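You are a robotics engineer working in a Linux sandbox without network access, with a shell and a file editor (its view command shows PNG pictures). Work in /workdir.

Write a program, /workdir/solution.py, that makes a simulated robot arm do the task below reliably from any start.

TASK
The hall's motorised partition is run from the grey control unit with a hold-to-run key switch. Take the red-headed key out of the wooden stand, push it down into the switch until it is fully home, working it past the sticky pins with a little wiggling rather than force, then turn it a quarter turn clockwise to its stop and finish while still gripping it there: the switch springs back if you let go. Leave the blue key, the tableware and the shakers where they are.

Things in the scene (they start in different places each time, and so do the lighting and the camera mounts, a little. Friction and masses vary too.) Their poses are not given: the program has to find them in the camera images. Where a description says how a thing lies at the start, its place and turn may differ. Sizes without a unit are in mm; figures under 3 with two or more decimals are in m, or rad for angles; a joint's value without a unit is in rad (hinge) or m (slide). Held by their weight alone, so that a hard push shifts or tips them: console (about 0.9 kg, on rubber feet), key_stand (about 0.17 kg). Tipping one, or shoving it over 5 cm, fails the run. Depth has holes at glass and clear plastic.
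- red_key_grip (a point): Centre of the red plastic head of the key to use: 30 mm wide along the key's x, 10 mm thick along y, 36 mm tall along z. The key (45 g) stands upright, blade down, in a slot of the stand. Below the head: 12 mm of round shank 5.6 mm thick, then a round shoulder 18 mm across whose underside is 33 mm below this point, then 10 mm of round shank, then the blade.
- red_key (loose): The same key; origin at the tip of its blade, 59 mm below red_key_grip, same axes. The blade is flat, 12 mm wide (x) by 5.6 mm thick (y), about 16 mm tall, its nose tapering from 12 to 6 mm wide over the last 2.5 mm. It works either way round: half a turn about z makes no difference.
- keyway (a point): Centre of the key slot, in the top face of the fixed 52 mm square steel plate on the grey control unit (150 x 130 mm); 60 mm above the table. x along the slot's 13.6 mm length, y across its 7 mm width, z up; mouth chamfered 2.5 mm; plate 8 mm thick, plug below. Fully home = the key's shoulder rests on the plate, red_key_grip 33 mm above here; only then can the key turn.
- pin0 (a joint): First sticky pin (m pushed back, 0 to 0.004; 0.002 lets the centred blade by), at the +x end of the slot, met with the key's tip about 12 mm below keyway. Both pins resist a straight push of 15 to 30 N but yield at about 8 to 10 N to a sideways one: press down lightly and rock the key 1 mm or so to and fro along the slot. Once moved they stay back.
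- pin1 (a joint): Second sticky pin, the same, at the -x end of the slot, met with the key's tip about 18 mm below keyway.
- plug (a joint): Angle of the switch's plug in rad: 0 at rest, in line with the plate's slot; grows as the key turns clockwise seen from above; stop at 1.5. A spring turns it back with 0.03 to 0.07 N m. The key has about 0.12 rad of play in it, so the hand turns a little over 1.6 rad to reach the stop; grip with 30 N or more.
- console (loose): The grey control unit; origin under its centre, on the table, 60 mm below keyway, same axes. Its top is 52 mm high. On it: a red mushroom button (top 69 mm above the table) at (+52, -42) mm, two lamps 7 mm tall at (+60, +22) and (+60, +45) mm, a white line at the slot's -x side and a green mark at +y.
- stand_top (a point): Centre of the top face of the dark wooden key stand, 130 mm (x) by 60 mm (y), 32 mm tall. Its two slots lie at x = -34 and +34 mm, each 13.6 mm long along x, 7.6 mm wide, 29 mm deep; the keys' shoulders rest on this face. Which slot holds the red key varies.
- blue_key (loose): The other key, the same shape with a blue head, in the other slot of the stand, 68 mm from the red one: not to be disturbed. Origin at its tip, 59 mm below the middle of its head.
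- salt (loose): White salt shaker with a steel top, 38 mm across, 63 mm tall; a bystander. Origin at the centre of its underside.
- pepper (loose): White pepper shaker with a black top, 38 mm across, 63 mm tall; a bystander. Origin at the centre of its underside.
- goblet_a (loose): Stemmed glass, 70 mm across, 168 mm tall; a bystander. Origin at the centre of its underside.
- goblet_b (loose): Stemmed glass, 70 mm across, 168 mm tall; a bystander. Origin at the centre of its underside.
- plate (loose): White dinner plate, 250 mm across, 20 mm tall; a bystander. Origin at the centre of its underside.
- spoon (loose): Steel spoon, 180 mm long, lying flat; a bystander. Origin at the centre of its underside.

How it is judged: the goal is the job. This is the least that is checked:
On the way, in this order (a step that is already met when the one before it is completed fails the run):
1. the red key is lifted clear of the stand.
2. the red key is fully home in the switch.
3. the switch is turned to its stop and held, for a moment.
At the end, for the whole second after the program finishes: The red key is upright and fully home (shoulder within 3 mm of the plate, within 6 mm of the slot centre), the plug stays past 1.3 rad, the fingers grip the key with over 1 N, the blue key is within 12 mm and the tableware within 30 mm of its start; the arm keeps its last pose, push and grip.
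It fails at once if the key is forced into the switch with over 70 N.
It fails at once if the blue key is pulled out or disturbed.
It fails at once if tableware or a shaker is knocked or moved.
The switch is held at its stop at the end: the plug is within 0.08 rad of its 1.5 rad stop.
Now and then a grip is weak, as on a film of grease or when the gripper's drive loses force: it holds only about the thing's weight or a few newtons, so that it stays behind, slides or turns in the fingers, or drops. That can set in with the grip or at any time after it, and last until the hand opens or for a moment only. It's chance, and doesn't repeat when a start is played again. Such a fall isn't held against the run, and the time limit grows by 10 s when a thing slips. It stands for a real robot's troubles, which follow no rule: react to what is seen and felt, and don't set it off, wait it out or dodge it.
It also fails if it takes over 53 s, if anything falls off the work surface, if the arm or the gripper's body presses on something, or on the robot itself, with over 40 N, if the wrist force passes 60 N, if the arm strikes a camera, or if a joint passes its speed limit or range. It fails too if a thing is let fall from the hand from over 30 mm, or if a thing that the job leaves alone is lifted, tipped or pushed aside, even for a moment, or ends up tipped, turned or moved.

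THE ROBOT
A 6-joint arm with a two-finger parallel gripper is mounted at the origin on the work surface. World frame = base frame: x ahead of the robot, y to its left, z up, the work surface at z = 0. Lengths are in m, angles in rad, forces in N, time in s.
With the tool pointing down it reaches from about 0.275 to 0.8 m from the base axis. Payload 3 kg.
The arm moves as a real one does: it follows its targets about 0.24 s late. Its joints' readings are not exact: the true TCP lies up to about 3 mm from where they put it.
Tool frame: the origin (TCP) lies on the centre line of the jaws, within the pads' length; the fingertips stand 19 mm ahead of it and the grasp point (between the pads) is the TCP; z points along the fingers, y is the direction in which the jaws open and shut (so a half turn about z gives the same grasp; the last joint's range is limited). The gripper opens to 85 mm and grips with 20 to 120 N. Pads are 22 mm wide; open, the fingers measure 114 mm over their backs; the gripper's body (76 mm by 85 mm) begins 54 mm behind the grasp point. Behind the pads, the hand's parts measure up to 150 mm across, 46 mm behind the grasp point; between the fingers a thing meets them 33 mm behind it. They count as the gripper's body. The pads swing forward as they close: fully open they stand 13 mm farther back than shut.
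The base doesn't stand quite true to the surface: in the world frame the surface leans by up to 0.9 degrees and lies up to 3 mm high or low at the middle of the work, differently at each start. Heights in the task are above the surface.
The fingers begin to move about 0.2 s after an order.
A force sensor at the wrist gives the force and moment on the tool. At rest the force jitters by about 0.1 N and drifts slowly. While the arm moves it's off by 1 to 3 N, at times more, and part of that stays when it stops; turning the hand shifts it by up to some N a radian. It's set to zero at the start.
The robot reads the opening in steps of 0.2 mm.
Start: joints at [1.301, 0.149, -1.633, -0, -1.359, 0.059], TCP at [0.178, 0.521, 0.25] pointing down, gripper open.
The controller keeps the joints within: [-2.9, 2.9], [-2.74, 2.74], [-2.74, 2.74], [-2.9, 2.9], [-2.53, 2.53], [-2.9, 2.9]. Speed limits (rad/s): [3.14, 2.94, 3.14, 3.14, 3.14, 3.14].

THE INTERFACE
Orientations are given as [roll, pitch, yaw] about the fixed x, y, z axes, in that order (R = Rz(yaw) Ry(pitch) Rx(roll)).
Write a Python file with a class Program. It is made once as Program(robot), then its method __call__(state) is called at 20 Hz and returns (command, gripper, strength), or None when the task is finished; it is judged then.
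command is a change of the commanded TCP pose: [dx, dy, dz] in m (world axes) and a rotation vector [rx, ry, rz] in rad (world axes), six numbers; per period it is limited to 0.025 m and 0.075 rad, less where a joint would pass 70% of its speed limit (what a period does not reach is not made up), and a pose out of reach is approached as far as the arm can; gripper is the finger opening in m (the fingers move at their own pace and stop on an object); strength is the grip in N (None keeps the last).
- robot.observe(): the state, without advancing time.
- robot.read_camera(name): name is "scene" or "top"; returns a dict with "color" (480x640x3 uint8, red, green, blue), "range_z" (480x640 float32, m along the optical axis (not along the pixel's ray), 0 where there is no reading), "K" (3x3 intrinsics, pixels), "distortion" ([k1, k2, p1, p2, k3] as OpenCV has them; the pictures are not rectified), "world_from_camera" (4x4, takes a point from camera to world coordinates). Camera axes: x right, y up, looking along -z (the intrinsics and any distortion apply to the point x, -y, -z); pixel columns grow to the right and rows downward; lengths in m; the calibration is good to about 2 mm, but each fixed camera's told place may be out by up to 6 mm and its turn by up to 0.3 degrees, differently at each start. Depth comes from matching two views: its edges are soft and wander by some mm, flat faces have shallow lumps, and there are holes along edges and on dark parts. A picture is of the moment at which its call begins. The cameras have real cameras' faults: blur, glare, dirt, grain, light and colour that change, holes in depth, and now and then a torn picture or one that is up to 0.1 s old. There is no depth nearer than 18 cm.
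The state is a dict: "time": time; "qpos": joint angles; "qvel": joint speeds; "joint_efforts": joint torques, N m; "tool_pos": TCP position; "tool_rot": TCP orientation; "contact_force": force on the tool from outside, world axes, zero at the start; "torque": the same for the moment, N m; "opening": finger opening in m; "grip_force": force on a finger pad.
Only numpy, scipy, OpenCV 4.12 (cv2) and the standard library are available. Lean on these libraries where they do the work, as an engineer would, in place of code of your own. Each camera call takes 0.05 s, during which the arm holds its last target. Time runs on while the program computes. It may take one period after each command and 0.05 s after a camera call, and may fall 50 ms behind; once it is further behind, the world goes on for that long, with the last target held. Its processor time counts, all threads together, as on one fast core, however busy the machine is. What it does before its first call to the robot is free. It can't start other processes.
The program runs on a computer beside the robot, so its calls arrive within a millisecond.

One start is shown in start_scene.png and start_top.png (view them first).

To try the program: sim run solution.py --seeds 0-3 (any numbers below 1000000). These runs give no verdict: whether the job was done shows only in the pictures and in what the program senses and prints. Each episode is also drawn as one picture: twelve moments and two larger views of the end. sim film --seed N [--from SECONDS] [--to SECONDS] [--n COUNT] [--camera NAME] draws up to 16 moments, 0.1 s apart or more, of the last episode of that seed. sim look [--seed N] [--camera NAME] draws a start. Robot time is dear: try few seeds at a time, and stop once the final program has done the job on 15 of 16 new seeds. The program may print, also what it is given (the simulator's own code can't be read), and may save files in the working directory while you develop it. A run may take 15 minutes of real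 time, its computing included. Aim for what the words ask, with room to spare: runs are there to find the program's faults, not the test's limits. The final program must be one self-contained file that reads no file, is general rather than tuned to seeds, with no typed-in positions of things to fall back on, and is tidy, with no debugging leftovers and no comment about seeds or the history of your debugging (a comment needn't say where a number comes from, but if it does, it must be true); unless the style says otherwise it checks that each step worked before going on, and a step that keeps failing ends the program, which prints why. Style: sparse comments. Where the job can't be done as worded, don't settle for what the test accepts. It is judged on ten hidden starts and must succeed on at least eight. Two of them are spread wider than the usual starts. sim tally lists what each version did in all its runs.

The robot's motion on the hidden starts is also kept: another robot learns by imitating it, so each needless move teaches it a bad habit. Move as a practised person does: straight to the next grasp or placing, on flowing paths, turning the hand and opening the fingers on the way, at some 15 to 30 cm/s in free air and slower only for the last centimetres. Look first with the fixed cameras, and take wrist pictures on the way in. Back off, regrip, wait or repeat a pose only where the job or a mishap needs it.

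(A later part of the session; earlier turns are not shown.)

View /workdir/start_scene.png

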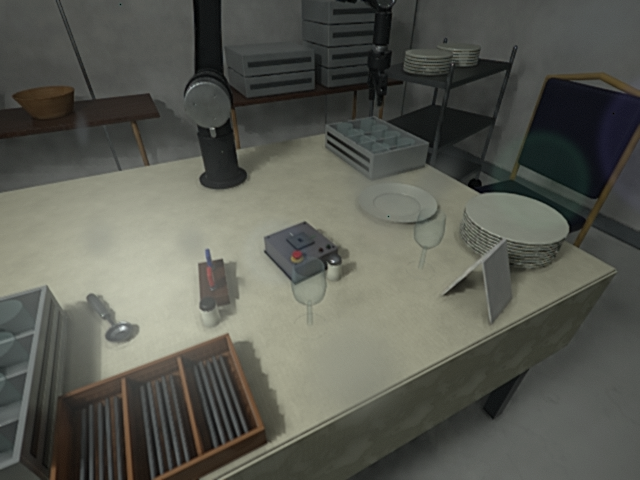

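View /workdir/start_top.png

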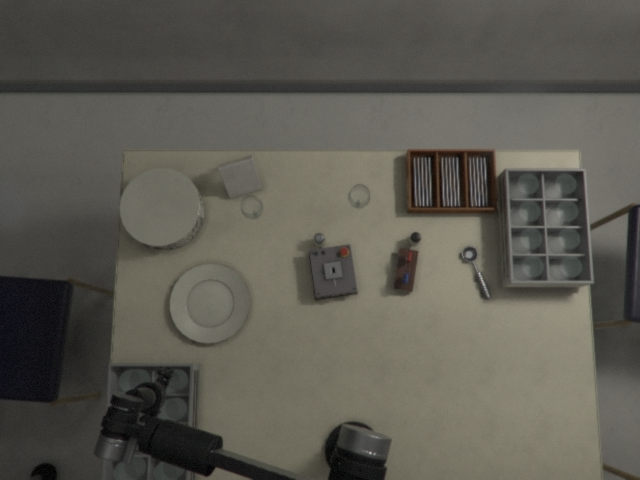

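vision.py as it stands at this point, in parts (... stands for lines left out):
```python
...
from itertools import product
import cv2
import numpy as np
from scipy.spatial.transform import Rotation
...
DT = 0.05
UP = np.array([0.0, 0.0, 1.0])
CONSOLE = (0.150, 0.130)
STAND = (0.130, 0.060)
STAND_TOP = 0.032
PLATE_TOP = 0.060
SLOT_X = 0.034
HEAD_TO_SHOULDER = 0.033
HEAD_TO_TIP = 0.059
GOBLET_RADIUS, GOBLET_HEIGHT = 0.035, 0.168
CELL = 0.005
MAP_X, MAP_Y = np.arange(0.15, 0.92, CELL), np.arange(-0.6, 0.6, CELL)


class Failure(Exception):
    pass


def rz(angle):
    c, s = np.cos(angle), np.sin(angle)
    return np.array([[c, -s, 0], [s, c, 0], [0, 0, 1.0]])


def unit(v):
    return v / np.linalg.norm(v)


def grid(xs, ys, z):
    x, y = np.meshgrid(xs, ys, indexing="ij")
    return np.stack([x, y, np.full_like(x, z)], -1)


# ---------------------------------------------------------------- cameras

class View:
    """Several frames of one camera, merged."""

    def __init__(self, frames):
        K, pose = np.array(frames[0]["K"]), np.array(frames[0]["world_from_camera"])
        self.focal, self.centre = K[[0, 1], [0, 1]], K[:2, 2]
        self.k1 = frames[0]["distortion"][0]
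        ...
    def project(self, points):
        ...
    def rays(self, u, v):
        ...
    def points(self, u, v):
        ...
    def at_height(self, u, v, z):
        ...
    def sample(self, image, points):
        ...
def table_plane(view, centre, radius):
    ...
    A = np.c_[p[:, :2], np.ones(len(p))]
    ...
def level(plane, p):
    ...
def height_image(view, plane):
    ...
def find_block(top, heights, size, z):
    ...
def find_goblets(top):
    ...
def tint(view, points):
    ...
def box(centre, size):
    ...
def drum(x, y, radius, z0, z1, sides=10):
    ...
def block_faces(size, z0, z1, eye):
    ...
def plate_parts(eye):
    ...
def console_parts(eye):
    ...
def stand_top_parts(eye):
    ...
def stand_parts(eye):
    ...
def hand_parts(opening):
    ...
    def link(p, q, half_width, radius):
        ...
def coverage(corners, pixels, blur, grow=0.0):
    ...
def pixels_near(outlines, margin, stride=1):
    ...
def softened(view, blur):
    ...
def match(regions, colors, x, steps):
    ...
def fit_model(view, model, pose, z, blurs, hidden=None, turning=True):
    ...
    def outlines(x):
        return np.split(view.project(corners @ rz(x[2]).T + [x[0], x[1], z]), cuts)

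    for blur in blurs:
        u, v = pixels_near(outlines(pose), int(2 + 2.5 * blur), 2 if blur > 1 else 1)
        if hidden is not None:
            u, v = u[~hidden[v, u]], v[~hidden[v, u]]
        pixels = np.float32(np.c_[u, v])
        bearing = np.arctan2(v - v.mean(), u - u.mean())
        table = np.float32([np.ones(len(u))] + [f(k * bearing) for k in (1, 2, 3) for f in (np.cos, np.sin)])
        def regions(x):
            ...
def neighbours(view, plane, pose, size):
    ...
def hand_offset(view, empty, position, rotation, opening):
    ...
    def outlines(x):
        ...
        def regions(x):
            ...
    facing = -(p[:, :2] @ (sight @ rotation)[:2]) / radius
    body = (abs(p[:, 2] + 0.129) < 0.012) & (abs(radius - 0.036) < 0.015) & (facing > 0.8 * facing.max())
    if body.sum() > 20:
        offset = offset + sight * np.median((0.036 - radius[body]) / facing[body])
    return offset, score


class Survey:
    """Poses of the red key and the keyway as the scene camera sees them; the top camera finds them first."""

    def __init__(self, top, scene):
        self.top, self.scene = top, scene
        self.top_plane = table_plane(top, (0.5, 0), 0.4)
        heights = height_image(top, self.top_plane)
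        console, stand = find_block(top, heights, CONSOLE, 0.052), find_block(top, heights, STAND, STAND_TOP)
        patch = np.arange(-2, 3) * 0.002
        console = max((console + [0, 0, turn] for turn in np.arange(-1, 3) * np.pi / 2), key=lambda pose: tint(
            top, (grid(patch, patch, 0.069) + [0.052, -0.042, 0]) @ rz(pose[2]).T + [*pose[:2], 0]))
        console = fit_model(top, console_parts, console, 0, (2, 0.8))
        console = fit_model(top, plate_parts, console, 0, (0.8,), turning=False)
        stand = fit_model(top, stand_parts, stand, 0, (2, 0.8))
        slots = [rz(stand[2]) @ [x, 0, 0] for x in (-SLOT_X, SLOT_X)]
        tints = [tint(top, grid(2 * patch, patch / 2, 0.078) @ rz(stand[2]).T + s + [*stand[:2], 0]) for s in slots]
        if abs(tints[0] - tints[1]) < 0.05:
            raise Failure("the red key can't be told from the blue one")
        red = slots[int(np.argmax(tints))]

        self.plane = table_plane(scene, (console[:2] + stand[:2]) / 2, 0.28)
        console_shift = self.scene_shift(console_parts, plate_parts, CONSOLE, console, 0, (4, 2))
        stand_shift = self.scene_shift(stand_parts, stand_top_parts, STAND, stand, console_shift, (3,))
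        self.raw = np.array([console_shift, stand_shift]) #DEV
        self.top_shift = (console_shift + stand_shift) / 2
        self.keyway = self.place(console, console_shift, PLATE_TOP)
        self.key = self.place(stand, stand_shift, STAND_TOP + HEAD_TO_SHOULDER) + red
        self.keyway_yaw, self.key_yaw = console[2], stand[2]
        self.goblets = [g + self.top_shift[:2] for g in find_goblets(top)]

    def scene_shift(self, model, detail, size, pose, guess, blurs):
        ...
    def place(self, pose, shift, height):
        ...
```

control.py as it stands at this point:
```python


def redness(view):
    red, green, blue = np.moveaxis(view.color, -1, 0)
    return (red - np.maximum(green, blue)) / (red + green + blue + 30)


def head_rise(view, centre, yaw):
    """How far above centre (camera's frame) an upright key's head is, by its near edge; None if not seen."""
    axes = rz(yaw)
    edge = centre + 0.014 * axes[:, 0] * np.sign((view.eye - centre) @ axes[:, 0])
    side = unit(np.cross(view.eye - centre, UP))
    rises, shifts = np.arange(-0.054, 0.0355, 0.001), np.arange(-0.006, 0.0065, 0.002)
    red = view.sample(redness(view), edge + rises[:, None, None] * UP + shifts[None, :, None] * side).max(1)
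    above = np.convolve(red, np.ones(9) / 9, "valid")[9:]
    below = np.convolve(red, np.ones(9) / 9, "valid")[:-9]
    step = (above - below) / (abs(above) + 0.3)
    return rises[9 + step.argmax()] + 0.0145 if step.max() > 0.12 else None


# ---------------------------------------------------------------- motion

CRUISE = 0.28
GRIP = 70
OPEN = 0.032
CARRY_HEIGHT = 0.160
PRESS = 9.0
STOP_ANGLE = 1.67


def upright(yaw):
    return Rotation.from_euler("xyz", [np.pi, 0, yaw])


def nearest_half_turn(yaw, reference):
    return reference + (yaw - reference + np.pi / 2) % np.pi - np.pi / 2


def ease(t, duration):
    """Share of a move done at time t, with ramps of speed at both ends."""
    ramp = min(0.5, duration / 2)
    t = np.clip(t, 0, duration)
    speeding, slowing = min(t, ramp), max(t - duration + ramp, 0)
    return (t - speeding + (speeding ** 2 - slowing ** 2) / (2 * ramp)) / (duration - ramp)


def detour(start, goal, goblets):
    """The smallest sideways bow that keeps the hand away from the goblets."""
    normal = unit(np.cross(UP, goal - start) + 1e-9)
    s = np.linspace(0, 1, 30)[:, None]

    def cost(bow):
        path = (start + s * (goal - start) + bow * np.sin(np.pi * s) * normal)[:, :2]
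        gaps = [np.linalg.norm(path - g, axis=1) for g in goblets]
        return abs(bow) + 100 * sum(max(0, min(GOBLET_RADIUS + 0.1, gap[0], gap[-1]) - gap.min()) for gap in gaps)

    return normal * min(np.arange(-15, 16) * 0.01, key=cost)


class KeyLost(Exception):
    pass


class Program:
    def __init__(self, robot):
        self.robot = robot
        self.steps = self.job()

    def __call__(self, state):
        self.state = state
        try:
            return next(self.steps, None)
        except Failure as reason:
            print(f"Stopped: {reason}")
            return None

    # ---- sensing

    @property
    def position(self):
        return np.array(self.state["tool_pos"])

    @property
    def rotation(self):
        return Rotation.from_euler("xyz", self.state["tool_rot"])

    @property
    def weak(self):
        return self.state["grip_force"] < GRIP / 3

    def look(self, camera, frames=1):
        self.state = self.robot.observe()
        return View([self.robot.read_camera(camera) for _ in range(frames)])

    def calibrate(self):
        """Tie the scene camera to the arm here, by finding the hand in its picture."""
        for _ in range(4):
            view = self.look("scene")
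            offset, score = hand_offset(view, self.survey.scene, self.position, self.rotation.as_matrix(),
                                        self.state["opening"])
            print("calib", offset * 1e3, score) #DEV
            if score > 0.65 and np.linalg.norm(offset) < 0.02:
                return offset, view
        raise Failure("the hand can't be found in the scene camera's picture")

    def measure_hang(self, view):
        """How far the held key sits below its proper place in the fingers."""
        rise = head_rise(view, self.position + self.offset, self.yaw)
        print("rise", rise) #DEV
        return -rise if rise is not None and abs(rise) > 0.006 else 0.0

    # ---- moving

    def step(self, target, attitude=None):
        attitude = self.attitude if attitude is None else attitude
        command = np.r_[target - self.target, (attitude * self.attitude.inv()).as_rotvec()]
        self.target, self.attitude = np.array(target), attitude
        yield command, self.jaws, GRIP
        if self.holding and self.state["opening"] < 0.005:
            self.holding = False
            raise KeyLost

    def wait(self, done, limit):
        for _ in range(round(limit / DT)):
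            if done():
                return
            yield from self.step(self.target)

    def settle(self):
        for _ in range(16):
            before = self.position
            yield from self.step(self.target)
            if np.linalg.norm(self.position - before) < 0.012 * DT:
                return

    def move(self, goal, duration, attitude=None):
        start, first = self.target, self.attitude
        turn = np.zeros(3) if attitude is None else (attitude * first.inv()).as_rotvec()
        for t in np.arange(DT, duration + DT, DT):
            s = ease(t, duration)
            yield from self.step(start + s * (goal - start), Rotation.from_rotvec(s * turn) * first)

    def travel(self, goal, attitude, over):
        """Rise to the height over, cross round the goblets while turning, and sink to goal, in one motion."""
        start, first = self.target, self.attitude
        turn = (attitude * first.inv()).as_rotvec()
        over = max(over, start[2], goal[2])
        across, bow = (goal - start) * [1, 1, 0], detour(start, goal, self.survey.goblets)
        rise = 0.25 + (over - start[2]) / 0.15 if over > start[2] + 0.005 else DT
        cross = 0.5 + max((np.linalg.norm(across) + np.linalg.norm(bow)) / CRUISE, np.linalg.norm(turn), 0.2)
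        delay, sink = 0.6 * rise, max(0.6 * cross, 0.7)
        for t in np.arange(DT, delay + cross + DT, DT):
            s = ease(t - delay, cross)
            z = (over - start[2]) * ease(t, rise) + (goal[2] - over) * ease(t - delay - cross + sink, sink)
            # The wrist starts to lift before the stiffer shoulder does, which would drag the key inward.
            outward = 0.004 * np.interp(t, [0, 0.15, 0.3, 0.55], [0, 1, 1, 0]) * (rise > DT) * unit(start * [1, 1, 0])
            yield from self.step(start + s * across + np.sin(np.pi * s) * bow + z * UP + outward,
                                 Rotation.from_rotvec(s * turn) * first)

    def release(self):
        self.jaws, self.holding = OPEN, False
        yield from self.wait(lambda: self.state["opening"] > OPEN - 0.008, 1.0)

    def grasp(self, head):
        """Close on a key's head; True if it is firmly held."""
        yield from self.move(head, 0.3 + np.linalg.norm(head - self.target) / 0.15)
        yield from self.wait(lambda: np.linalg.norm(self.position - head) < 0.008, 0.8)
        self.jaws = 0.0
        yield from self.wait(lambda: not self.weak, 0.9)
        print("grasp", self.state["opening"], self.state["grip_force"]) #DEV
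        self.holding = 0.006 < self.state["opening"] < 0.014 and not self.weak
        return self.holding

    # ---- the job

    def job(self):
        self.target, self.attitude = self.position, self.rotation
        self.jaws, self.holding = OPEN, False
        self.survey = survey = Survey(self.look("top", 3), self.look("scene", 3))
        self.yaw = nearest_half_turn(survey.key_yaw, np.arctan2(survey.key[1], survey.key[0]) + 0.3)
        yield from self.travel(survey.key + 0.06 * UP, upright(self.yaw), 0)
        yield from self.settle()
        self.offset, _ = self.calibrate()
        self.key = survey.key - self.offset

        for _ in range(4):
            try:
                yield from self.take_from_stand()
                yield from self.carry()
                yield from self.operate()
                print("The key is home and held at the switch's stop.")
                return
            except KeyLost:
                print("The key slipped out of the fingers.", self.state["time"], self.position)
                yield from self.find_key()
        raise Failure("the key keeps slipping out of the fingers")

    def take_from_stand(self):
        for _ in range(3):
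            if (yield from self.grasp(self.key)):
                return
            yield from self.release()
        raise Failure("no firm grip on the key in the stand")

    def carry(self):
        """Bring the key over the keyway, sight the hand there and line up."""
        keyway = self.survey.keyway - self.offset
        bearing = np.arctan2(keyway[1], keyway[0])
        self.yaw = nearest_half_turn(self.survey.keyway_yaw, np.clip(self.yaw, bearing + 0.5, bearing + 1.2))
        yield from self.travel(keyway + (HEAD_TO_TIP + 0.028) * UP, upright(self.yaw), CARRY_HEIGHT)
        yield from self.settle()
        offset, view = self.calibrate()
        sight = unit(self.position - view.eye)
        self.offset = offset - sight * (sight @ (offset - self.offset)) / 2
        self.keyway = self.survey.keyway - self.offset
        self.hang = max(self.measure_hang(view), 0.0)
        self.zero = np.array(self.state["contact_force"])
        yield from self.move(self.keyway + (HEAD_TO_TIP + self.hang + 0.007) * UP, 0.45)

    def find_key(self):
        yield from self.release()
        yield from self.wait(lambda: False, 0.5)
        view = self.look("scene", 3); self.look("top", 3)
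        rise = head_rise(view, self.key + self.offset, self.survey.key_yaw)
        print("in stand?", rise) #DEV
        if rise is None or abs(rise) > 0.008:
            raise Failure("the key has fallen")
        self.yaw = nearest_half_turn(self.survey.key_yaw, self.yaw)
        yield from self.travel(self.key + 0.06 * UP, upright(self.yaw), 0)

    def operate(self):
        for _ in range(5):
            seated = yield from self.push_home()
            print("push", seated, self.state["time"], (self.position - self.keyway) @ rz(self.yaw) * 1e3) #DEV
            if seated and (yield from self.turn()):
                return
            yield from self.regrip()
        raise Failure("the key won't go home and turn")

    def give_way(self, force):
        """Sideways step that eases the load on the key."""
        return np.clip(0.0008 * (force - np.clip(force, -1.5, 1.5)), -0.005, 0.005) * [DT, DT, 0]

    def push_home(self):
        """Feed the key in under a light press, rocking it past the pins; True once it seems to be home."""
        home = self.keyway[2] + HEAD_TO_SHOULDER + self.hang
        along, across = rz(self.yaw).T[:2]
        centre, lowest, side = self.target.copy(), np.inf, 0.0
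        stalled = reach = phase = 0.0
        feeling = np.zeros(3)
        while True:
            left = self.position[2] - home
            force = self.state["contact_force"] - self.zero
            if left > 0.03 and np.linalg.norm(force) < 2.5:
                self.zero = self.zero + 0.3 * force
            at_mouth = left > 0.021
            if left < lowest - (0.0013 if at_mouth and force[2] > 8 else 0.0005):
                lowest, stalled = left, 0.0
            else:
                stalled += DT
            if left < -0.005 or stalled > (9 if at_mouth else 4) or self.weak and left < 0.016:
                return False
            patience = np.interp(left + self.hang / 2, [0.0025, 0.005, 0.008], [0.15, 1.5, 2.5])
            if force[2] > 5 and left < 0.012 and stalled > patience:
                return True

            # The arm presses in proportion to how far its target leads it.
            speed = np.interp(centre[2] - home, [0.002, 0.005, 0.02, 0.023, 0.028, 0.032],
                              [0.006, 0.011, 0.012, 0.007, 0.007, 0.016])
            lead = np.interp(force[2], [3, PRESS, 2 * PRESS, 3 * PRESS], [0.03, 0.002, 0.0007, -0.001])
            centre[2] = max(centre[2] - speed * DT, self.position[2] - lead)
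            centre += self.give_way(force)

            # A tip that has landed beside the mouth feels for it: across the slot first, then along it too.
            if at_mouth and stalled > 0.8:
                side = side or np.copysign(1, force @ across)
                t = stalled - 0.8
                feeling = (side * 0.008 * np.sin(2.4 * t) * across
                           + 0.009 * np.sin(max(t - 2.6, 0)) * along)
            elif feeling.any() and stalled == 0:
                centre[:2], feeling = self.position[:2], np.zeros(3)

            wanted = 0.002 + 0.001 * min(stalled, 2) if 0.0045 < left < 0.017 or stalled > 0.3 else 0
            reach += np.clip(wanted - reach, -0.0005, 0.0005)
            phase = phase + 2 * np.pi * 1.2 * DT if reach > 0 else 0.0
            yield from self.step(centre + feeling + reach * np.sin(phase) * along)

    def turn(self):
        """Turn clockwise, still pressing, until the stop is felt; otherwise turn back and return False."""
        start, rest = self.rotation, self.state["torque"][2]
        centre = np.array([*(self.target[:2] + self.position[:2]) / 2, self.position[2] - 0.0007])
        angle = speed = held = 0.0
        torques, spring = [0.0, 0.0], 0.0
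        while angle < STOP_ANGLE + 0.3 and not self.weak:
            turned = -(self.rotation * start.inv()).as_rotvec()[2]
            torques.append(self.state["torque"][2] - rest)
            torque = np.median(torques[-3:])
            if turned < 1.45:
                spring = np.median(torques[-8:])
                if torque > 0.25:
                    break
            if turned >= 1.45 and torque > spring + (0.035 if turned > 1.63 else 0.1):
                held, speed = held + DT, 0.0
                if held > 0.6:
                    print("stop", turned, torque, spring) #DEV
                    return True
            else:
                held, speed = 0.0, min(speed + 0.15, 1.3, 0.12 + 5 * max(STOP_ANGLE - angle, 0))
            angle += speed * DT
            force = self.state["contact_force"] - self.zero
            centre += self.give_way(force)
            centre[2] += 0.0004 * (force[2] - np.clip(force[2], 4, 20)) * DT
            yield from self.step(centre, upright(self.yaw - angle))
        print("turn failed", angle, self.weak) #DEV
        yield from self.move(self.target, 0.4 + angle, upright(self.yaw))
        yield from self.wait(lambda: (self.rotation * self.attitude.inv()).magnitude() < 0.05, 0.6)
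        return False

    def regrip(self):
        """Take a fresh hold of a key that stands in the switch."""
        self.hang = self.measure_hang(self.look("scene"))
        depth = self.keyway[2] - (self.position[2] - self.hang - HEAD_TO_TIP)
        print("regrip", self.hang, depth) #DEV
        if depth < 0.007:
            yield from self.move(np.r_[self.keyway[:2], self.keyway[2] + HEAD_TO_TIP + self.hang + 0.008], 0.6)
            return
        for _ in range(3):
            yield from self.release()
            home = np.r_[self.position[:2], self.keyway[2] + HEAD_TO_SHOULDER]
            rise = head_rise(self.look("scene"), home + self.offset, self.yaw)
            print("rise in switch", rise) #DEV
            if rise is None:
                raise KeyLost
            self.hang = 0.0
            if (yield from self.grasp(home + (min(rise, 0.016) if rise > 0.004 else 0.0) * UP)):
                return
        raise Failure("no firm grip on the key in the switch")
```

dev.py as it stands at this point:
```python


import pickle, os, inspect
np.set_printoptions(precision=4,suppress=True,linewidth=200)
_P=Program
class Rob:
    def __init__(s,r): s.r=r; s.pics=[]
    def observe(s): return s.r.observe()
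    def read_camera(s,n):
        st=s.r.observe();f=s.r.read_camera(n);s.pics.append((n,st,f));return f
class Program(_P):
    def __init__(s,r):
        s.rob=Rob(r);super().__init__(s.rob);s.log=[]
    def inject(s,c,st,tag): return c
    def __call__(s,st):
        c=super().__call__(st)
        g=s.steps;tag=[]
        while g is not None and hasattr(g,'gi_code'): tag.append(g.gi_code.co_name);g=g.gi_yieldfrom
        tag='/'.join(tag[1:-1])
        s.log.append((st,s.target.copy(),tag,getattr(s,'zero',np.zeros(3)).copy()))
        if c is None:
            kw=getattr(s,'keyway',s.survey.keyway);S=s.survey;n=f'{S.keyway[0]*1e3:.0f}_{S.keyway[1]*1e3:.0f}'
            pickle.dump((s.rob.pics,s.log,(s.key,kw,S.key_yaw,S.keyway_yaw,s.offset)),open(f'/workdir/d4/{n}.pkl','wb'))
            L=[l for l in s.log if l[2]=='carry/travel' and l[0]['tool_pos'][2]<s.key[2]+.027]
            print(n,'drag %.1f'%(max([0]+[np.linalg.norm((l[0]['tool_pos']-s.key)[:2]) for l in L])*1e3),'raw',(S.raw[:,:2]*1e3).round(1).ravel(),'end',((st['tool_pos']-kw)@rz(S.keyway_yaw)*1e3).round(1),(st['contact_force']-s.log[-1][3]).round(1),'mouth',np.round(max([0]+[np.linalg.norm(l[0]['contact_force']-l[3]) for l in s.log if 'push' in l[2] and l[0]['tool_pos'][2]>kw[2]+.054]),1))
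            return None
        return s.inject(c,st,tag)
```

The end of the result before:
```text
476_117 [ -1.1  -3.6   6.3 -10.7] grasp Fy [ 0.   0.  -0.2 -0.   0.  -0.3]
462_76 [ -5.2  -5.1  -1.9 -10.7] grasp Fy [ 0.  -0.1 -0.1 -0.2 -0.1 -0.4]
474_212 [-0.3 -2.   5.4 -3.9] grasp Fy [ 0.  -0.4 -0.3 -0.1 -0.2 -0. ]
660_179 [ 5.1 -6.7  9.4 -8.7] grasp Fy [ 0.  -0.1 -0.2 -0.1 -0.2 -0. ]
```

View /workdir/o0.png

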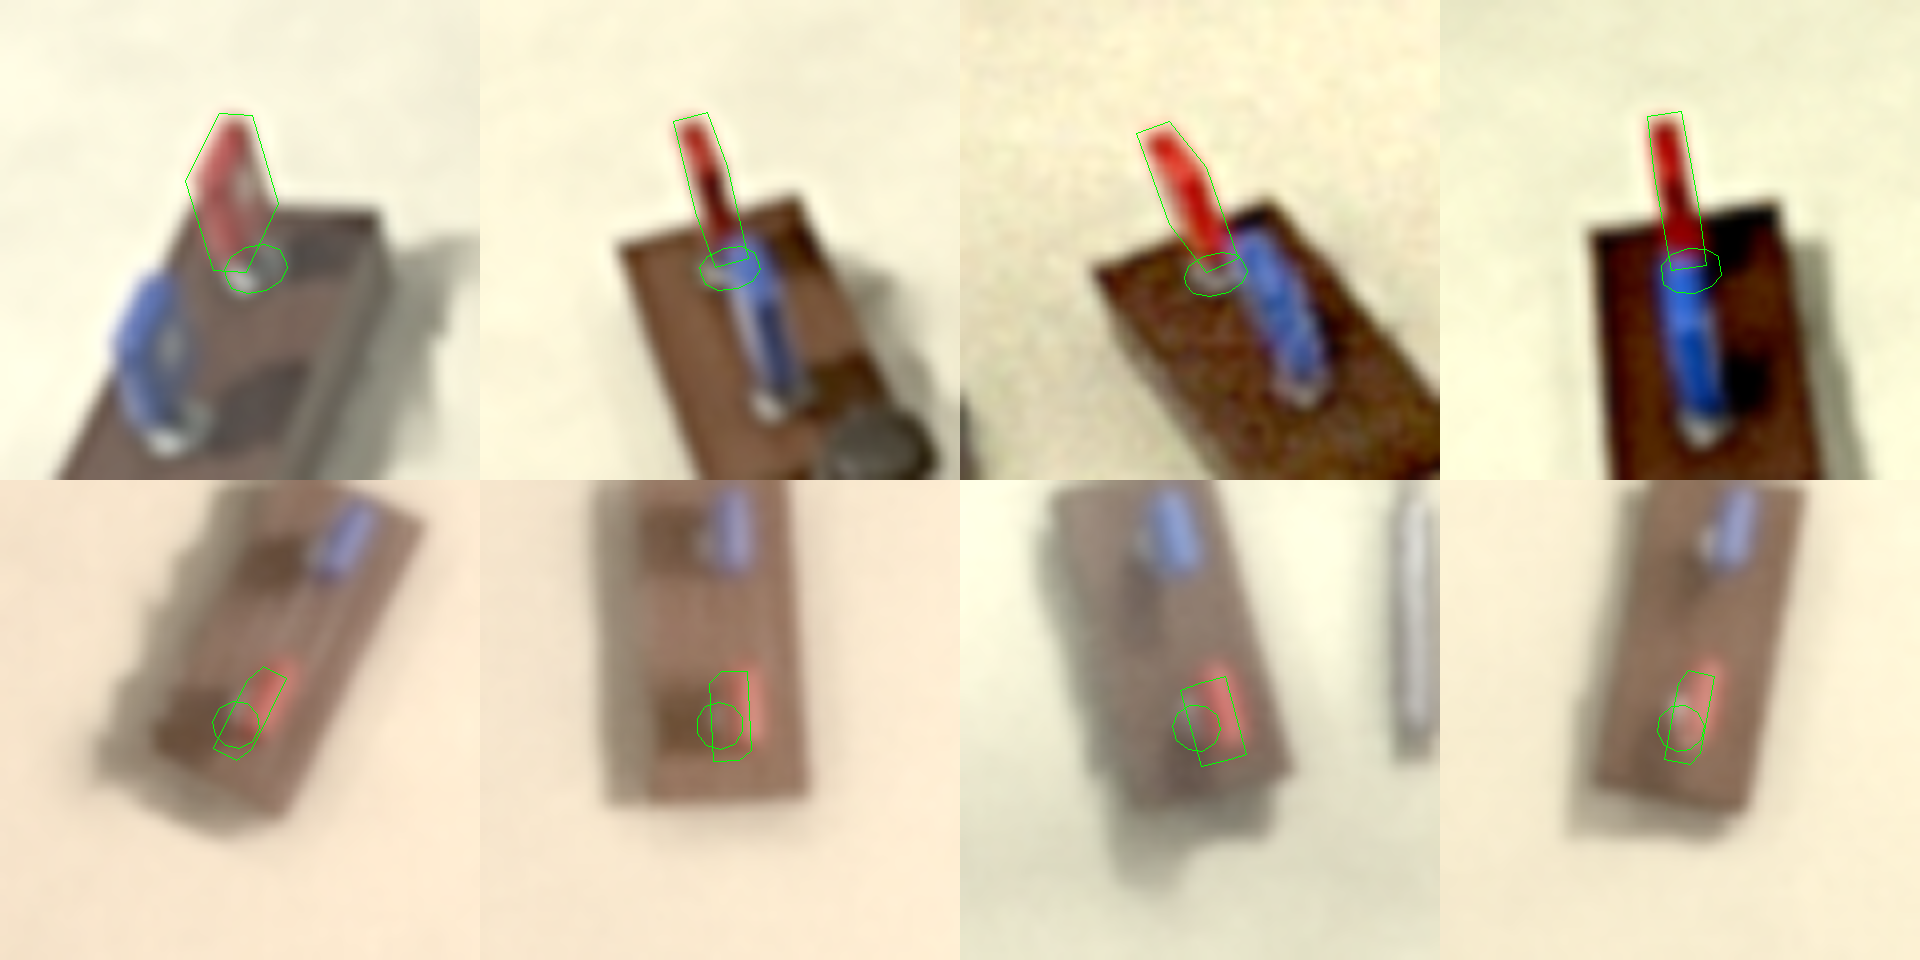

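```bash
cd /workdir; cat > v14.py <<'E'
from vision import *
import pickle,glob,sys
np.set_printoptions(precision=1,suppress=True,linewidth=200)
R=[];seen=[]
for f in sorted(glob.glob('d4/*')):
    D,log,(key,way,ky,wy,off)=pickle.load(open(f,'rb'))
    g=np.array([l[0]['grip_force'] for l in log]);C=[i for i,l in enumerate(log) if 'carry' in l[2]]
    if np.ptp(g[C[12:]])>2.5: print(f,[(round(log[i][0]['time']-log[C[0]][0]['time'],2),round(g[i]),round(log[i][0]['opening']*1e3,1)) for i in C if abs(g[i]-g[i-1])>1])
    if any(np.linalg.norm(key-k)<.006 for k in seen):continue
    seen.append(key)
    S=Survey(View([d[2] for d in D[:3]]),View([d[2] for d in D[3:6]]))
    h=height_image(S.top,S.top_plane);s0=fit_model(S.top,stand_parts,find_block(S.top,h,STAND,.032),0,(2,.8))
    s1=fit_model(S.top,stand_top_parts,s0,0,(1,.8));d=S.raw[1]-S.raw[0]
    s2=fit_model(S.scene,stand_top_parts,s0+S.raw[1],level(S.plane,s0),(1,.8),neighbours(S.scene,S.plane,s0+S.raw[1],STAND))
    R.append(np.r_[d[:2]*1e3,(d-s1+s0)[:2]*1e3,(s0-s2)[2]*57.3,(s1-s2)[2]*57.3])
R=np.array(R);print(R,R.mean(0),R.std(0))
E
OMP_NUM_THREADS=1 python3 v14.py
```

```text
d4/622_179.pkl [(1.8, 12, 9.8), (1.85, 4, 10.0), (1.95, 73, 8.9)]
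d4/694_187.pkl [(0.0, 69, 9.3), (0.3, 68, 9.1), (1.7, 21, 9.8), (1.75, 5, 9.8), (1.8, 4, 10.0), (1.85, 73, 9.1)]
[[ 1.6  1.5  0.9  0.2  0.2  0.1]
 [ 3.4 -5.6  2.6 -2.9 -1.  -0. ]
 [ 5.7 -1.8  3.2  0.2  0.3  0.7]
 [ 7.5 -7.1  4.6 -2.5 -0.8 -0.2]
 [-4.4  1.4 -3.3  1.3 -0.3 -0.2]
 [ 1.5 -0.2  1.2 -0.5 -0.1 -0. ]
 [ 1.4  2.4  0.8  1.1  0.6 -0.6]
 [ 2.8 -3.4  2.2 -1.6  0.3  0.6]
 [ 2.2 -0.8  1.4 -0.7  1.2  0.8]
 [-0.1  0.6  0.3  1.3  0.1  0.2]
 [-1.   1.2  0.8  2.4 -1.9 -1.1]
 [ 5.   1.6  4.7  0.7 -0.7 -0.7]
 [ 0.2 -0.1  0.8 -0.8  0.6  0.3]
 [ 2.   2.8  2.7  2.5 -0.1 -0.5]
 [ 4.3 -2.   2.6  0.  -0.  -0.2]
 [ 2.   1.8  2.1  0.3  0.7  1. ]
 [ 5.3 -1.   6.6 -2.8 -0.7 -0.9]
 [-1.3 -1.6  1.2 -0.8 -0.5 -1. ]
 [-1.3 -1.6  1.2 -0.8 -0.5 -1. ]
 [ 2.3  3.3  1.6  1.6 -0.5 -0.4]] [ 1.9 -0.4  1.9 -0.1 -0.2 -0.2] [2.8 2.6 2.  1.5 0.7 0.6]
```

```bash
cd /workdir; python3 - <<'E'
v=open('vision.py').read()
a='''        stand = fit_model(top, stand_parts, stand, 0, (2, 0.8))
'''
assert a in v
v=v.replace(a,a+'''        stand = fit_model(top, stand_top_parts, stand, 0, (1.0, 0.8))
''')
v=v.replace('''class Failure(Exception):
    pass
''','''class Failure(Exception):
    pass


class KeyLost(Exception):
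    pass
''')
v=v.replace('''CELL = 0.005
MAP_X, MAP_Y = np.arange(0.15, 0.92, CELL), np.arange(-0.6, 0.6, CELL)
''','''
CELL = 0.005
MAP_X, MAP_Y = np.arange(0.15, 0.92, CELL), np.arange(-0.6, 0.6, CELL)

CRUISE = 0.28
CARRY_HEIGHT = 0.160
OPEN = 0.032
GRIP = 70
PRESS = 9.0
STOP_ANGLE = 1.67
''')
v=v.replace('"""Several frames of one camera, merged."""','"""One frame of a camera, or three merged."""')
i=v.index('class Survey:')
v=v[:i]+'''def redness(view):
    red, green, blue = np.moveaxis(view.color, -1, 0)
    return (red - np.maximum(green, blue)) / (red + green + blue + 30)


def head_rise(view, centre, yaw):
    """Rough height of an upright key's head above centre, from where its near edge begins; None if unseen."""
    along = rz(yaw)[:, 0]
    edge = centre + 0.014 * along * np.sign((view.eye - centre) @ along)
    side = unit(np.cross(view.eye - centre, UP))
    rises, shifts = np.arange(-0.054, 0.0355, 0.001), np.arange(-0.006, 0.0065, 0.002)
    red = view.sample(redness(view), edge + rises[:, None, None] * UP + shifts[None, :, None] * side).max(1)
    smooth = np.convolve(red, np.ones(9) / 9, "valid")
    step = (smooth[9:] - smooth[:-9]) / (abs(smooth[9:]) + 0.3)
    return rises[9 + step.argmax()] + 0.016 if step.max() > 0.12 else None


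'''+v[i:]
open('vision.py','w').write(v)
E
cat > control.py <<'E'

    def key_in_stand(self, view):
        patch = self.key + grid(np.arange(-4, 5) * 0.002, np.zeros(1), 0.01) @ rz(self.key_yaw).T
        now, before = (v.sample(redness(v), patch).mean() for v in (view, self.scene))
        return now > 0.5 * before


# ---------------------------------------------------------------- motion

def upright(yaw):
    return Rotation.from_euler("xyz", [np.pi, 0, yaw])


def bearing(point):
    return np.arctan2(point[1], point[0])


def nearest_half_turn(yaw, reference):
    return reference + (yaw - reference + np.pi / 2) % np.pi - np.pi / 2


def ease(t, duration):
    """Share of a move done at time t, with ramps of speed at both ends."""
    ramp = min(0.5, duration / 2)
    t = np.clip(t, 0, duration)
    speeding, slowing = min(t, ramp), max(t - duration + ramp, 0)
    return (t - speeding + (speeding ** 2 - slowing ** 2) / (2 * ramp)) / (duration - ramp)


def detour(start, goal, goblets):
    """The smallest sideways bow that keeps the hand away from the goblets."""
    normal = unit(np.cross(UP, goal - start) + 1e-9)
    s = np.linspace(0, 1, 30)[:, None]

    def cost(bow):
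        path = (start + s * (goal - start) + bow * np.sin(np.pi * s) * normal)[:, :2]
        gaps = [np.linalg.norm(path - g, axis=1) for g in goblets]
        return abs(bow) + 100 * sum(max(0, min(GOBLET_RADIUS + 0.1, gap[0], gap[-1]) - gap.min()) for gap in gaps)

    return normal * min(np.arange(-15, 16) * 0.01, key=cost)


class Program:
    """Each step is a generator that yields one command per period."""

    def __init__(self, robot):
        self.robot = robot
        self.jaws, self.holding = OPEN, False
        self.may_have_slid = False
        self.hang = 0.0  # how far the key sits below its proper place in the fingers
        self.steps = self.job()

    def __call__(self, state):
        self.state = state
        try:
            return next(self.steps, None)
        except Failure as reason:
            print(f"Stopped: {reason}.")
            return None

    # ---- sensing

    @property
    def position(self):
        return np.array(self.state["tool_pos"])

    @property
    def rotation(self):
        return Rotation.from_euler("xyz", self.state["tool_rot"])

    @property
    def weak(self):
        return self.state["grip_force"] < 0.6 * GRIP

    def look(self, camera, frames=1):
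        self.state = self.robot.observe()
        return View([self.robot.read_camera(camera) for _ in range(frames)])

    def take_survey(self):
        try:
            return Survey(self.look("top", 3), self.look("scene", 3))
        except Failure:
            return Survey(self.look("top", 3), self.look("scene", 3))

    def sight_hand(self):
        """The scene camera's offset from the arm at this place, once two pictures agree on it."""
        found = []
        for _ in range(8):
            view = self.look("scene")
            offset, score = hand_offset(view, self.survey.scene, self.position, self.rotation.as_matrix(),
                                        self.state["opening"])
            print("calib", offset * 1e3, score) #DEV
            if score > 0.55 and np.linalg.norm(offset) < 0.02:
                for other in found:
                    if np.linalg.norm(offset - other) < 0.0025:
                        return (offset + other) / 2, view
                found.append(offset)
        raise Failure("the hand can't be found in the scene camera's picture")

    def measure_hang(self, view):
        rise = head_rise(view, self.position + self.offset, self.switch_yaw)
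        print("rise", rise) #DEV
        return 0.0 if rise is None else -rise

    # ---- moving

    def step(self, target, attitude=None):
        attitude = self.attitude if attitude is None else attitude
        command = np.r_[target - self.target, (attitude * self.attitude.inv()).as_rotvec()]
        self.target, self.attitude = np.array(target), attitude
        yield command, self.jaws, GRIP
        if self.holding and self.weak:
            self.may_have_slid = True
        if self.holding and self.state["opening"] < 0.005:
            raise KeyLost

    def wait(self, done, limit):
        for _ in range(round(limit / DT)):
            if done():
                return
            yield from self.step(self.target)

    def settle(self):
        for _ in range(16):
            before = self.position
            yield from self.step(self.target)
            if np.linalg.norm(self.position - before) < 0.012 * DT:
                return

    def move(self, goal, duration, attitude=None):
        start, first = self.target, self.attitude
        turn = np.zeros(3) if attitude is None else (attitude * first.inv()).as_rotvec()
        for t in np.arange(DT, duration + DT, DT):
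            s = ease(t, duration)
            yield from self.step(start + s * (goal - start), Rotation.from_rotvec(s * turn) * first)

    def travel(self, goal, yaw, over=0.0):
        """Rise to the height over, cross clear of the goblets while turning, and sink to goal, in one motion."""
        start, first = self.target, self.attitude
        turn = (upright(yaw) * first.inv()).as_rotvec()
        over = max(over, start[2], goal[2])
        across, bow = (goal - start) * [1, 1, 0], detour(start, goal, self.survey.goblets)
        rise = 0.25 + (over - start[2]) / 0.15 if over > start[2] else DT
        cross = 0.5 + max((np.linalg.norm(across) + np.linalg.norm(bow)) / CRUISE, np.linalg.norm(turn), 0.2)
        delay, sink = 0.6 * rise, max(0.6 * cross, 0.7)
        # On lifting, the wrist moves before the stiffer shoulder does, which would drag the stand inward.
        outward = 0.004 * self.holding * unit(start * [1, 1, 0])
        for t in np.arange(DT, delay + cross + DT, DT):
            s = ease(t - delay, cross)
            z = (over - start[2]) * ease(t, rise) + (goal[2] - over) * ease(t - delay - cross + sink, sink)
            nudge = outward * np.interp(t, [0, 0.15, 0.3, 0.55], [0, 1, 1, 0])
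            yield from self.step(start + s * across + np.sin(np.pi * s) * bow + z * UP + nudge,
                                 Rotation.from_rotvec(s * turn) * first)
        yield from self.settle()

    def release(self):
        self.jaws, self.holding = OPEN, False
        yield from self.wait(lambda: self.state["opening"] > OPEN - 0.008, 1.0)

    def grasp(self, head, close_within):
        """Go to a key's head and close on it; True if it is firmly held."""
        yield from self.move(head, 0.3 + np.linalg.norm(head - self.target) / 0.15)
        yield from self.wait(lambda: np.linalg.norm(self.position - head) < close_within, 0.8)
        self.jaws = 0.0
        yield from self.wait(lambda: not self.weak, 0.9)
        print("grasp", self.state["opening"], self.state["grip_force"]) #DEV
        self.holding = 0.006 < self.state["opening"] < 0.014 and not self.weak
        return self.holding

    # ---- the job

    def job(self):
        self.target, self.attitude = self.position, self.rotation
        self.survey = survey = self.take_survey()
        # Of the two ways round, take those that leave the last joint room for the quarter turn.
        self.switch_yaw = nearest_half_turn(survey.keyway_yaw, bearing(survey.keyway) + 0.5)
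        self.stand_yaw = nearest_half_turn(
            survey.key_yaw, np.clip(self.switch_yaw, bearing(survey.key) - 1.2, bearing(survey.key) + 1.2))
        yield from self.travel(survey.key + 0.06 * UP, self.stand_yaw)
        self.offset, _ = self.sight_hand()
        self.key, self.keyway = survey.key - self.offset, survey.keyway - self.offset

        in_stand = True
        for _ in range(4):
            try:
                if in_stand:
                    yield from self.take_from_stand()
                    yield from self.carry()
                else:
                    yield from self.take_in_switch()
                yield from self.operate()
                print("The key is home and held at the switch's stop.")
                return
            except KeyLost:
                print("The key slipped out of the fingers.")
                in_stand = yield from self.find_key()
        raise Failure("the key keeps slipping out of the fingers")

    def take_from_stand(self):
        for _ in range(3):
            if (yield from self.grasp(self.key, 0.008)):
                self.may_have_slid = False
                return
            yield from self.release()
        raise Failure("no firm grip on the key in the stand")

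    def carry(self):
        yield from self.travel(self.keyway + (HEAD_TO_TIP + 0.028) * UP, self.switch_yaw, CARRY_HEIGHT)
        offset, view = self.sight_hand()
        sight = unit(self.position - view.eye)
        self.offset = offset - sight * (sight @ (offset - self.offset)) / 2  # depth is noisy: average its two readings
        self.keyway = self.survey.keyway - self.offset
        self.hang = max(self.measure_hang(view), 0.0)
        self.zero = np.array(self.state["contact_force"])
        yield from self.poise()

    def poise(self):
        yield from self.move(self.keyway + (HEAD_TO_TIP + self.hang + 0.007) * UP, 0.45)

    def operate(self):
        for _ in range(5):
            seated = yield from self.push_home()
            print("push", seated, self.state["time"], (self.position - self.keyway) @ rz(self.switch_yaw) * 1e3) #DEV
            if seated and (yield from self.turn()):
                return
            # The key can slide at most 15 mm up between the fingers.
            self.hang = max(self.measure_hang(self.look("scene")), -0.015)
            if self.position[2] - self.hang - HEAD_TO_TIP < self.keyway[2] - 0.007:
                yield from self.take_in_switch()
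            else:
                yield from self.poise()
                yield from self.settle()
        raise Failure("the key won't go home and turn")

    def push_home(self):
        """Feed the key in under a light press, rocking it past the pins; True once it seems to be home."""
        # The picture gives the hang only roughly: a small one just makes the approach more careful.
        shift = self.hang if abs(self.hang) > 0.009 else 0.0
        doubt = max(self.hang - shift, 0.0)
        home = self.keyway[2] + HEAD_TO_SHOULDER + 0.001 + shift
        along, across = rz(self.switch_yaw).T[:2]
        centre, feeling, lowest = self.target.copy(), np.zeros(3), np.inf
        stalled = reach = phase = side = 0.0
        while True:
            left = self.position[2] - home
            force = self.state["contact_force"] - self.zero
            if left > 0.029 + doubt and np.linalg.norm(force) < 2.5:
                self.zero = self.zero + 0.3 * force
            at_mouth = left > 0.020
            if left < lowest - (0.0013 if at_mouth and force[2] > 8 else 0.0005):
                lowest, stalled = left, 0.0
            else:
                stalled += DT
            if left < -0.008 or stalled > (9 if at_mouth else 4) or self.weak and left < 0.014:
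                return False
            patience = np.interp(abs(left), [0.002, 0.004, 0.008], [0.15, 1.3, 2.2])
            if self.may_have_slid or shift:
                patience = max(patience, 1.3)
            if force[2] > 5 and left < 0.012 and stalled > patience:
                return True

            # Slow at the mouth and at home. The arm presses in proportion to how far its target leads it.
            speed = np.interp(centre[2] - home, [0.001, 0.004, 0.019, 0.022, 0.027 + doubt, 0.031 + doubt],
                              [0.006, 0.011, 0.012, 0.007, 0.007, 0.016])
            lead = np.interp(force[2], [3, PRESS, 2 * PRESS, 3 * PRESS], [0.03, 0.002, 0.0007, -0.001])
            centre[2] = max(centre[2] - speed * DT, self.position[2] - lead)
            centre[:2] += np.clip(0.0008 * (force - np.clip(force, -1.5, 1.5))[:2], -0.005, 0.005) * DT

            # A tip that has landed beside the mouth feels for it: across the slot first, then along it too.
            if at_mouth and stalled > 0.8:
                side, t = side or np.copysign(1, force @ across), stalled - 0.8
                feeling = side * 0.008 * np.sin(2.4 * t) * across + 0.009 * np.sin(max(t - 2.6, 0)) * along
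            elif feeling.any():
                centre[:2], feeling = self.position[:2], np.zeros(3)

            rocking = 0.0035 < left < 0.016 + doubt or stalled > 0.3
            reach += np.clip(rocking * (0.002 + 0.0008 * min(stalled, 2)) - reach, -0.0005, 0.0005)
            phase = phase + 2 * np.pi * 1.2 * DT if reach > 0 else 0.0
            yield from self.step(centre + feeling + reach * np.sin(phase) * along)

    def turn(self):
        """Turn clockwise until the stop is felt; otherwise turn back and return False."""
        start, rest = self.rotation, self.state["torque"][2]
        centre = self.position - 0.0005 * UP
        angle = speed = held = spring = 0.0
        torques = [0.0, 0.0]
        while angle < STOP_ANGLE + 0.5 and self.state["opening"] < 0.012:
            turned = -(self.rotation * start.inv()).as_rotvec()[2]
            torques.append(self.state["torque"][2] - rest)
            torque = np.median(torques[-3:])
            if turned < 1.45:
                spring = np.median(torques[-8:])
                if torque > 0.16 + 0.1 * turned:
                    break
            if turned >= 1.45 and torque > spring + (0.035 if turned > 1.63 else 0.1):
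                held, speed = held + DT, 0.0
                if held > 0.6:
                    if self.state["grip_force"] < 15:
                        break
                    print("stop", turned, torque, spring) #DEV
                    return True
            else:
                held, speed = 0.0, min(speed + 0.13, 1.3, 0.12 + 5 * max(STOP_ANGLE - angle, 0))
            angle += speed * DT
            # Keep pressing, so that the key stays home and the unit's feet keep their hold.
            press = self.state["contact_force"][2] - self.zero[2]
            centre[2] += 0.0004 * (press - np.clip(press, 4, 25)) * DT
            yield from self.step(centre, upright(self.switch_yaw - angle))
        print("turn failed", angle, self.weak) #DEV
        yield from self.move(self.target, 0.4 + angle, upright(self.switch_yaw))
        yield from self.wait(lambda: (self.rotation * self.attitude.inv()).magnitude() < 0.05, 0.6)
        return False

    # ---- after a slip

    def take_in_switch(self):
        """Take a fresh hold of the key where it stands in the switch."""
        home = np.r_[self.position[:2], self.keyway[2] + HEAD_TO_SHOULDER]
        for _ in range(3):
            yield from self.release()
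            rise = head_rise(self.look("scene"), home + self.offset, self.switch_yaw)
            print("rise in switch", rise) #DEV
            if rise is not None and -0.01 < rise < 0.022:
                if (yield from self.grasp(home + np.clip(rise, 0, 0.014) * UP, 0.0015)):
                    self.hang, self.may_have_slid = 0.0, True
                    return
        raise Failure("the key can't be found and gripped upright in the switch")

    def find_key(self):
        """True if the lost key is back in the stand, False if it can only be in the switch."""
        to_stand, to_switch = (np.linalg.norm((self.position - p)[:2]) for p in (self.key, self.keyway))
        self.jaws, self.holding = OPEN, False
        if to_switch < 0.015:
            yield from self.move(self.target, DT, upright(self.switch_yaw)) if False else () #DEV
            yield from self.settle()
            return False
        if to_stand < 0.06:
            yield from self.travel(self.key + 0.06 * UP, self.stand_yaw)
            if self.survey.key_in_stand(self.look("scene")):
                return True
        raise Failure("the key has fallen over, and a lying key can't be taken up with this grasp")
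E
sed -i '/if False else/d' control.py; sed -i 's/^GOBLET_RADIUS, GOBLET_HEIGHT.*/GOBLET_RADIUS = 0.035/' vision.py
python3 - <<'E'
v=open('/workdir/vision.py').read()
v=v.replace('''        bearing = np.arctan2(v - v.mean(), u - u.mean())''','''        around = np.arctan2(v - v.mean(), u - u.mean())''').replace('f(k * bearing)','f(k * around)')
open('/workdir/vision.py','w').write(v)
E
cat > inj.py <<'E'


class Program(Program):
    """faults chosen by where the console stands"""
    def inject(s,c,st,tag):
        m=s.mode=getattr(s,'mode',None) or MODES[min(MODES,key=lambda k:abs(k[0]-s.survey.keyway[0]*1e3)+abs(k[1]-s.survey.keyway[1]*1e3))]
        cmd,g,f=c;n=s.__dict__.setdefault('n',{});n[tag]=n.get(tag,0)+1
        h=st['tool_pos'][2]-s.keyway[2]-.033 if hasattr(s,'keyway') else 1
        if n[tag]==1 and tag=='travel':print('MODE',m)
        if m=='stay' and tag=='carry/travel' and n[tag]<9 and st['tool_pos'][2]<s.key[2]+.03: g=.014
        if m=='stay' and tag=='carry/travel' and 9<=n[tag]<13: g=.014
        if m[:4]=='miss' and tag=='carry/travel' and n[tag]==1: s.survey.keyway=s.survey.keyway+rz(s.switch_yaw)@eval(m[4:])
        if m=='slideup' and tag=='operate/push_home' and h<.019 and not n.get('operate/take_in_switch/release/wait'): g=.0101
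        if m=='dropin' and tag=='operate/push_home' and h<.03 and n.setdefault('k',n[tag])+4>n[tag]: g=.013; s.holding=False; s.flag=1
        elif getattr(s,'flag',0): s.holding=True; s.flag=0
        if m=='pry' and tag=='operate/turn' and 18<n[tag] and not n.get('operate/take_in_switch/release/wait'): g=.014
        return cmd,g,f
MODES={(664,206):'stay',(622,108):'miss[0,.005,0]',(621,179):'slideup',(427,137):'miss[.002,-.005,0]',(669,72):'pry',(666,128):'miss[.008,0,0]'}
E
cat vision.py control.py dev.py inj.py > t4.py; sim run t4.py --seeds 0-5 | grep -v -e drawn -e calib
```

```text
seed 0: ran (19.92 s, 0.37 s of it while the program computed)
  peaks (forces smoothed over 0.04 s; joint_speed as a share of its limit): {'wrist_N': 13.0, 'joint_speed': 0.41}
  printed:
    MODE stay
    grasp 0.009264 68.63272905349731
    The key slipped out of the fingers.
    grasp 0.009264 68.54783892631531
    rise 0.0030000000000000374
    push True 15.7667 [ 0.6866  0.7663 34.3719]
    stop 1.7287595622343677 0.15242410566848383 0.05767047095457553
    The key is home and held at the switch's stop.
    664_207 drag 1.2 raw [-5.4 -4.3 -3.3 -3.9] end [ 0.7  0.8 34.4] [-6.2 -7.  10.3] mouth 4.0
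seed 1: ran (33.1 s, 0.35 s of it while the program computed)
  peaks (forces smoothed over 0.04 s; joint_speed as a share of its limit): {'wrist_N': 31.5, 'joint_speed': 0.41}
  printed:
    MODE miss[0,.005,0]
    grasp 0.009264 69.05205130577087
    rise -0.002999999999999968
    push False 18.25 [-3.0655  1.5803 63.8464]
    rise -0.002999999999999968
    push True 28.9 [ 3.0606 -0.5484 38.2412]
    stop 1.735212192499966 0.1846555442128666 0.10510320722268385
    The key is home and held at the switch's stop.
    621_113 drag 1.4 raw [  7.9 -13.6   8.8 -14.5] end [ 2.9 -0.8 38.2] [ 4.  -9.6 21.8] mouth 33.0
seed 2: ran (29.82 s, 0.38 s of it while the program computed)
  peaks (forces smoothed over 0.04 s; joint_speed as a share of its limit): {'wrist_N': 25.26, 'joint_speed': 0.41}
  printed:
    MODE slideup
    grasp 0.009264 68.69134783744812
    rise -0.005999999999999971
    push False 11.775 [-0.2158  0.3007 47.496 ]
    rise -0.002999999999999968
    rise in switch 0.007000000000000041
    grasp 0.009264 68.66487264633179
    push False 14.025 [-0.8187  1.4851 40.194 ]
    rise -0.0009999999999999662
    rise in switch 0.004000000000000038
    grasp 0.009264 68.74225616455078
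    push True 18.475 [-0.2148  1.9709 34.035 ]
    turn failed 0.7474999999999998 False
    rise 3.469446951953614e-17
    rise in switch 0.004000000000000038
    grasp 0.009264 68.81355285644531
    push True 25.625 [-0.2138  2.4986 30.9159]
    stop 1.735927207741924 0.17975411002015487 0.07214382814037254
    The key is home and held at the switch's stop.
    620_181 drag 1.4 raw [-11.3   0.5  -6.5   1.2] end [-0.2  2.5 31. ] [-0.1 -1.9  6.6] mouth 1.9
seed 3: ran (37.77 s, 0.37 s of it while the program computed)
  peaks (forces smoothed over 0.04 s; joint_speed as a share of its limit): {'wrist_N': 34.09, 'joint_speed': 0.41}
  printed:
    MODE miss[.002,-.005,0]
    grasp 0.009264 68.3511471748352
    rise 0.0030000000000000374
    push False 19.6167 [-7.7288 -2.4535 58.5324]
    rise 3.469446951953614e-17
    push True 33.6667 [-2.9039  5.297  33.2172]
    stop 1.721673471379858 0.16435152252277438 0.08549389686769976
    The key is home and held at the switch's stop.
    429_133 drag 0.8 raw [3.4 4.7 4.2 4.8] end [-2.9  5.1 33.3] [ -4.7 -12.9  26. ] mouth 36.0
seed 4: ran (22.68 s, 0.33 s of it while the program computed)
  peaks (forces smoothed over 0.04 s; joint_speed as a share of its limit): {'wrist_N': 10.07, 'joint_speed': 0.25}
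  printed:
    MODE pry
    grasp 0.009264 68.74260663986206
    rise -0.002999999999999968
    push False 11.0333 [-0.086   0.5662 47.6328]
    rise 0.00600000000000004
    push False 13.3833 [-0.06    0.2304 47.6059]
    rise 0.007000000000000041
    push False 15.7833 [ 1.9572  0.9905 47.5   ]
    rise 0.00600000000000004
    push False 18.1833 [-0.5295 -0.2518 47.4865]
    rise 0.007000000000000041
    push False 20.5333 [ 1.7358  1.1608 47.9902]
    rise 0.007000000000000041
    Stopped: the key won't go home and turn.
    669_72 drag 1.2 raw [ 3.8  0.5  5.  -0.4] end [-0.5 -0.3 57.7] [-0.1 -0.1  0. ] mouth 2.1
seed 5: ran (26.13 s, 0.38 s of it while the program computed)
  peaks (forces smoothed over 0.04 s; joint_speed as a share of its limit): {'wrist_N': 27.93, 'joint_speed': 0.41}
  printed:
    MODE miss[.008,0,0]
    grasp 0.009264 68.95532011985779
    rise -0.0009999999999999662
    push True 21.8833 [-4.7637  0.6696 35.376 ]
    stop 1.7408352332489399 0.17498379209641254 0.0617667131111152
    The key is home and held at the switch's stop.
    674_128 drag 0.8 raw [ 3.2 -1.8  9.8 -4.6] end [-4.5  0.8 35.4] [ 4.5 -1.   2.8] mouth 28.9
6 run
```

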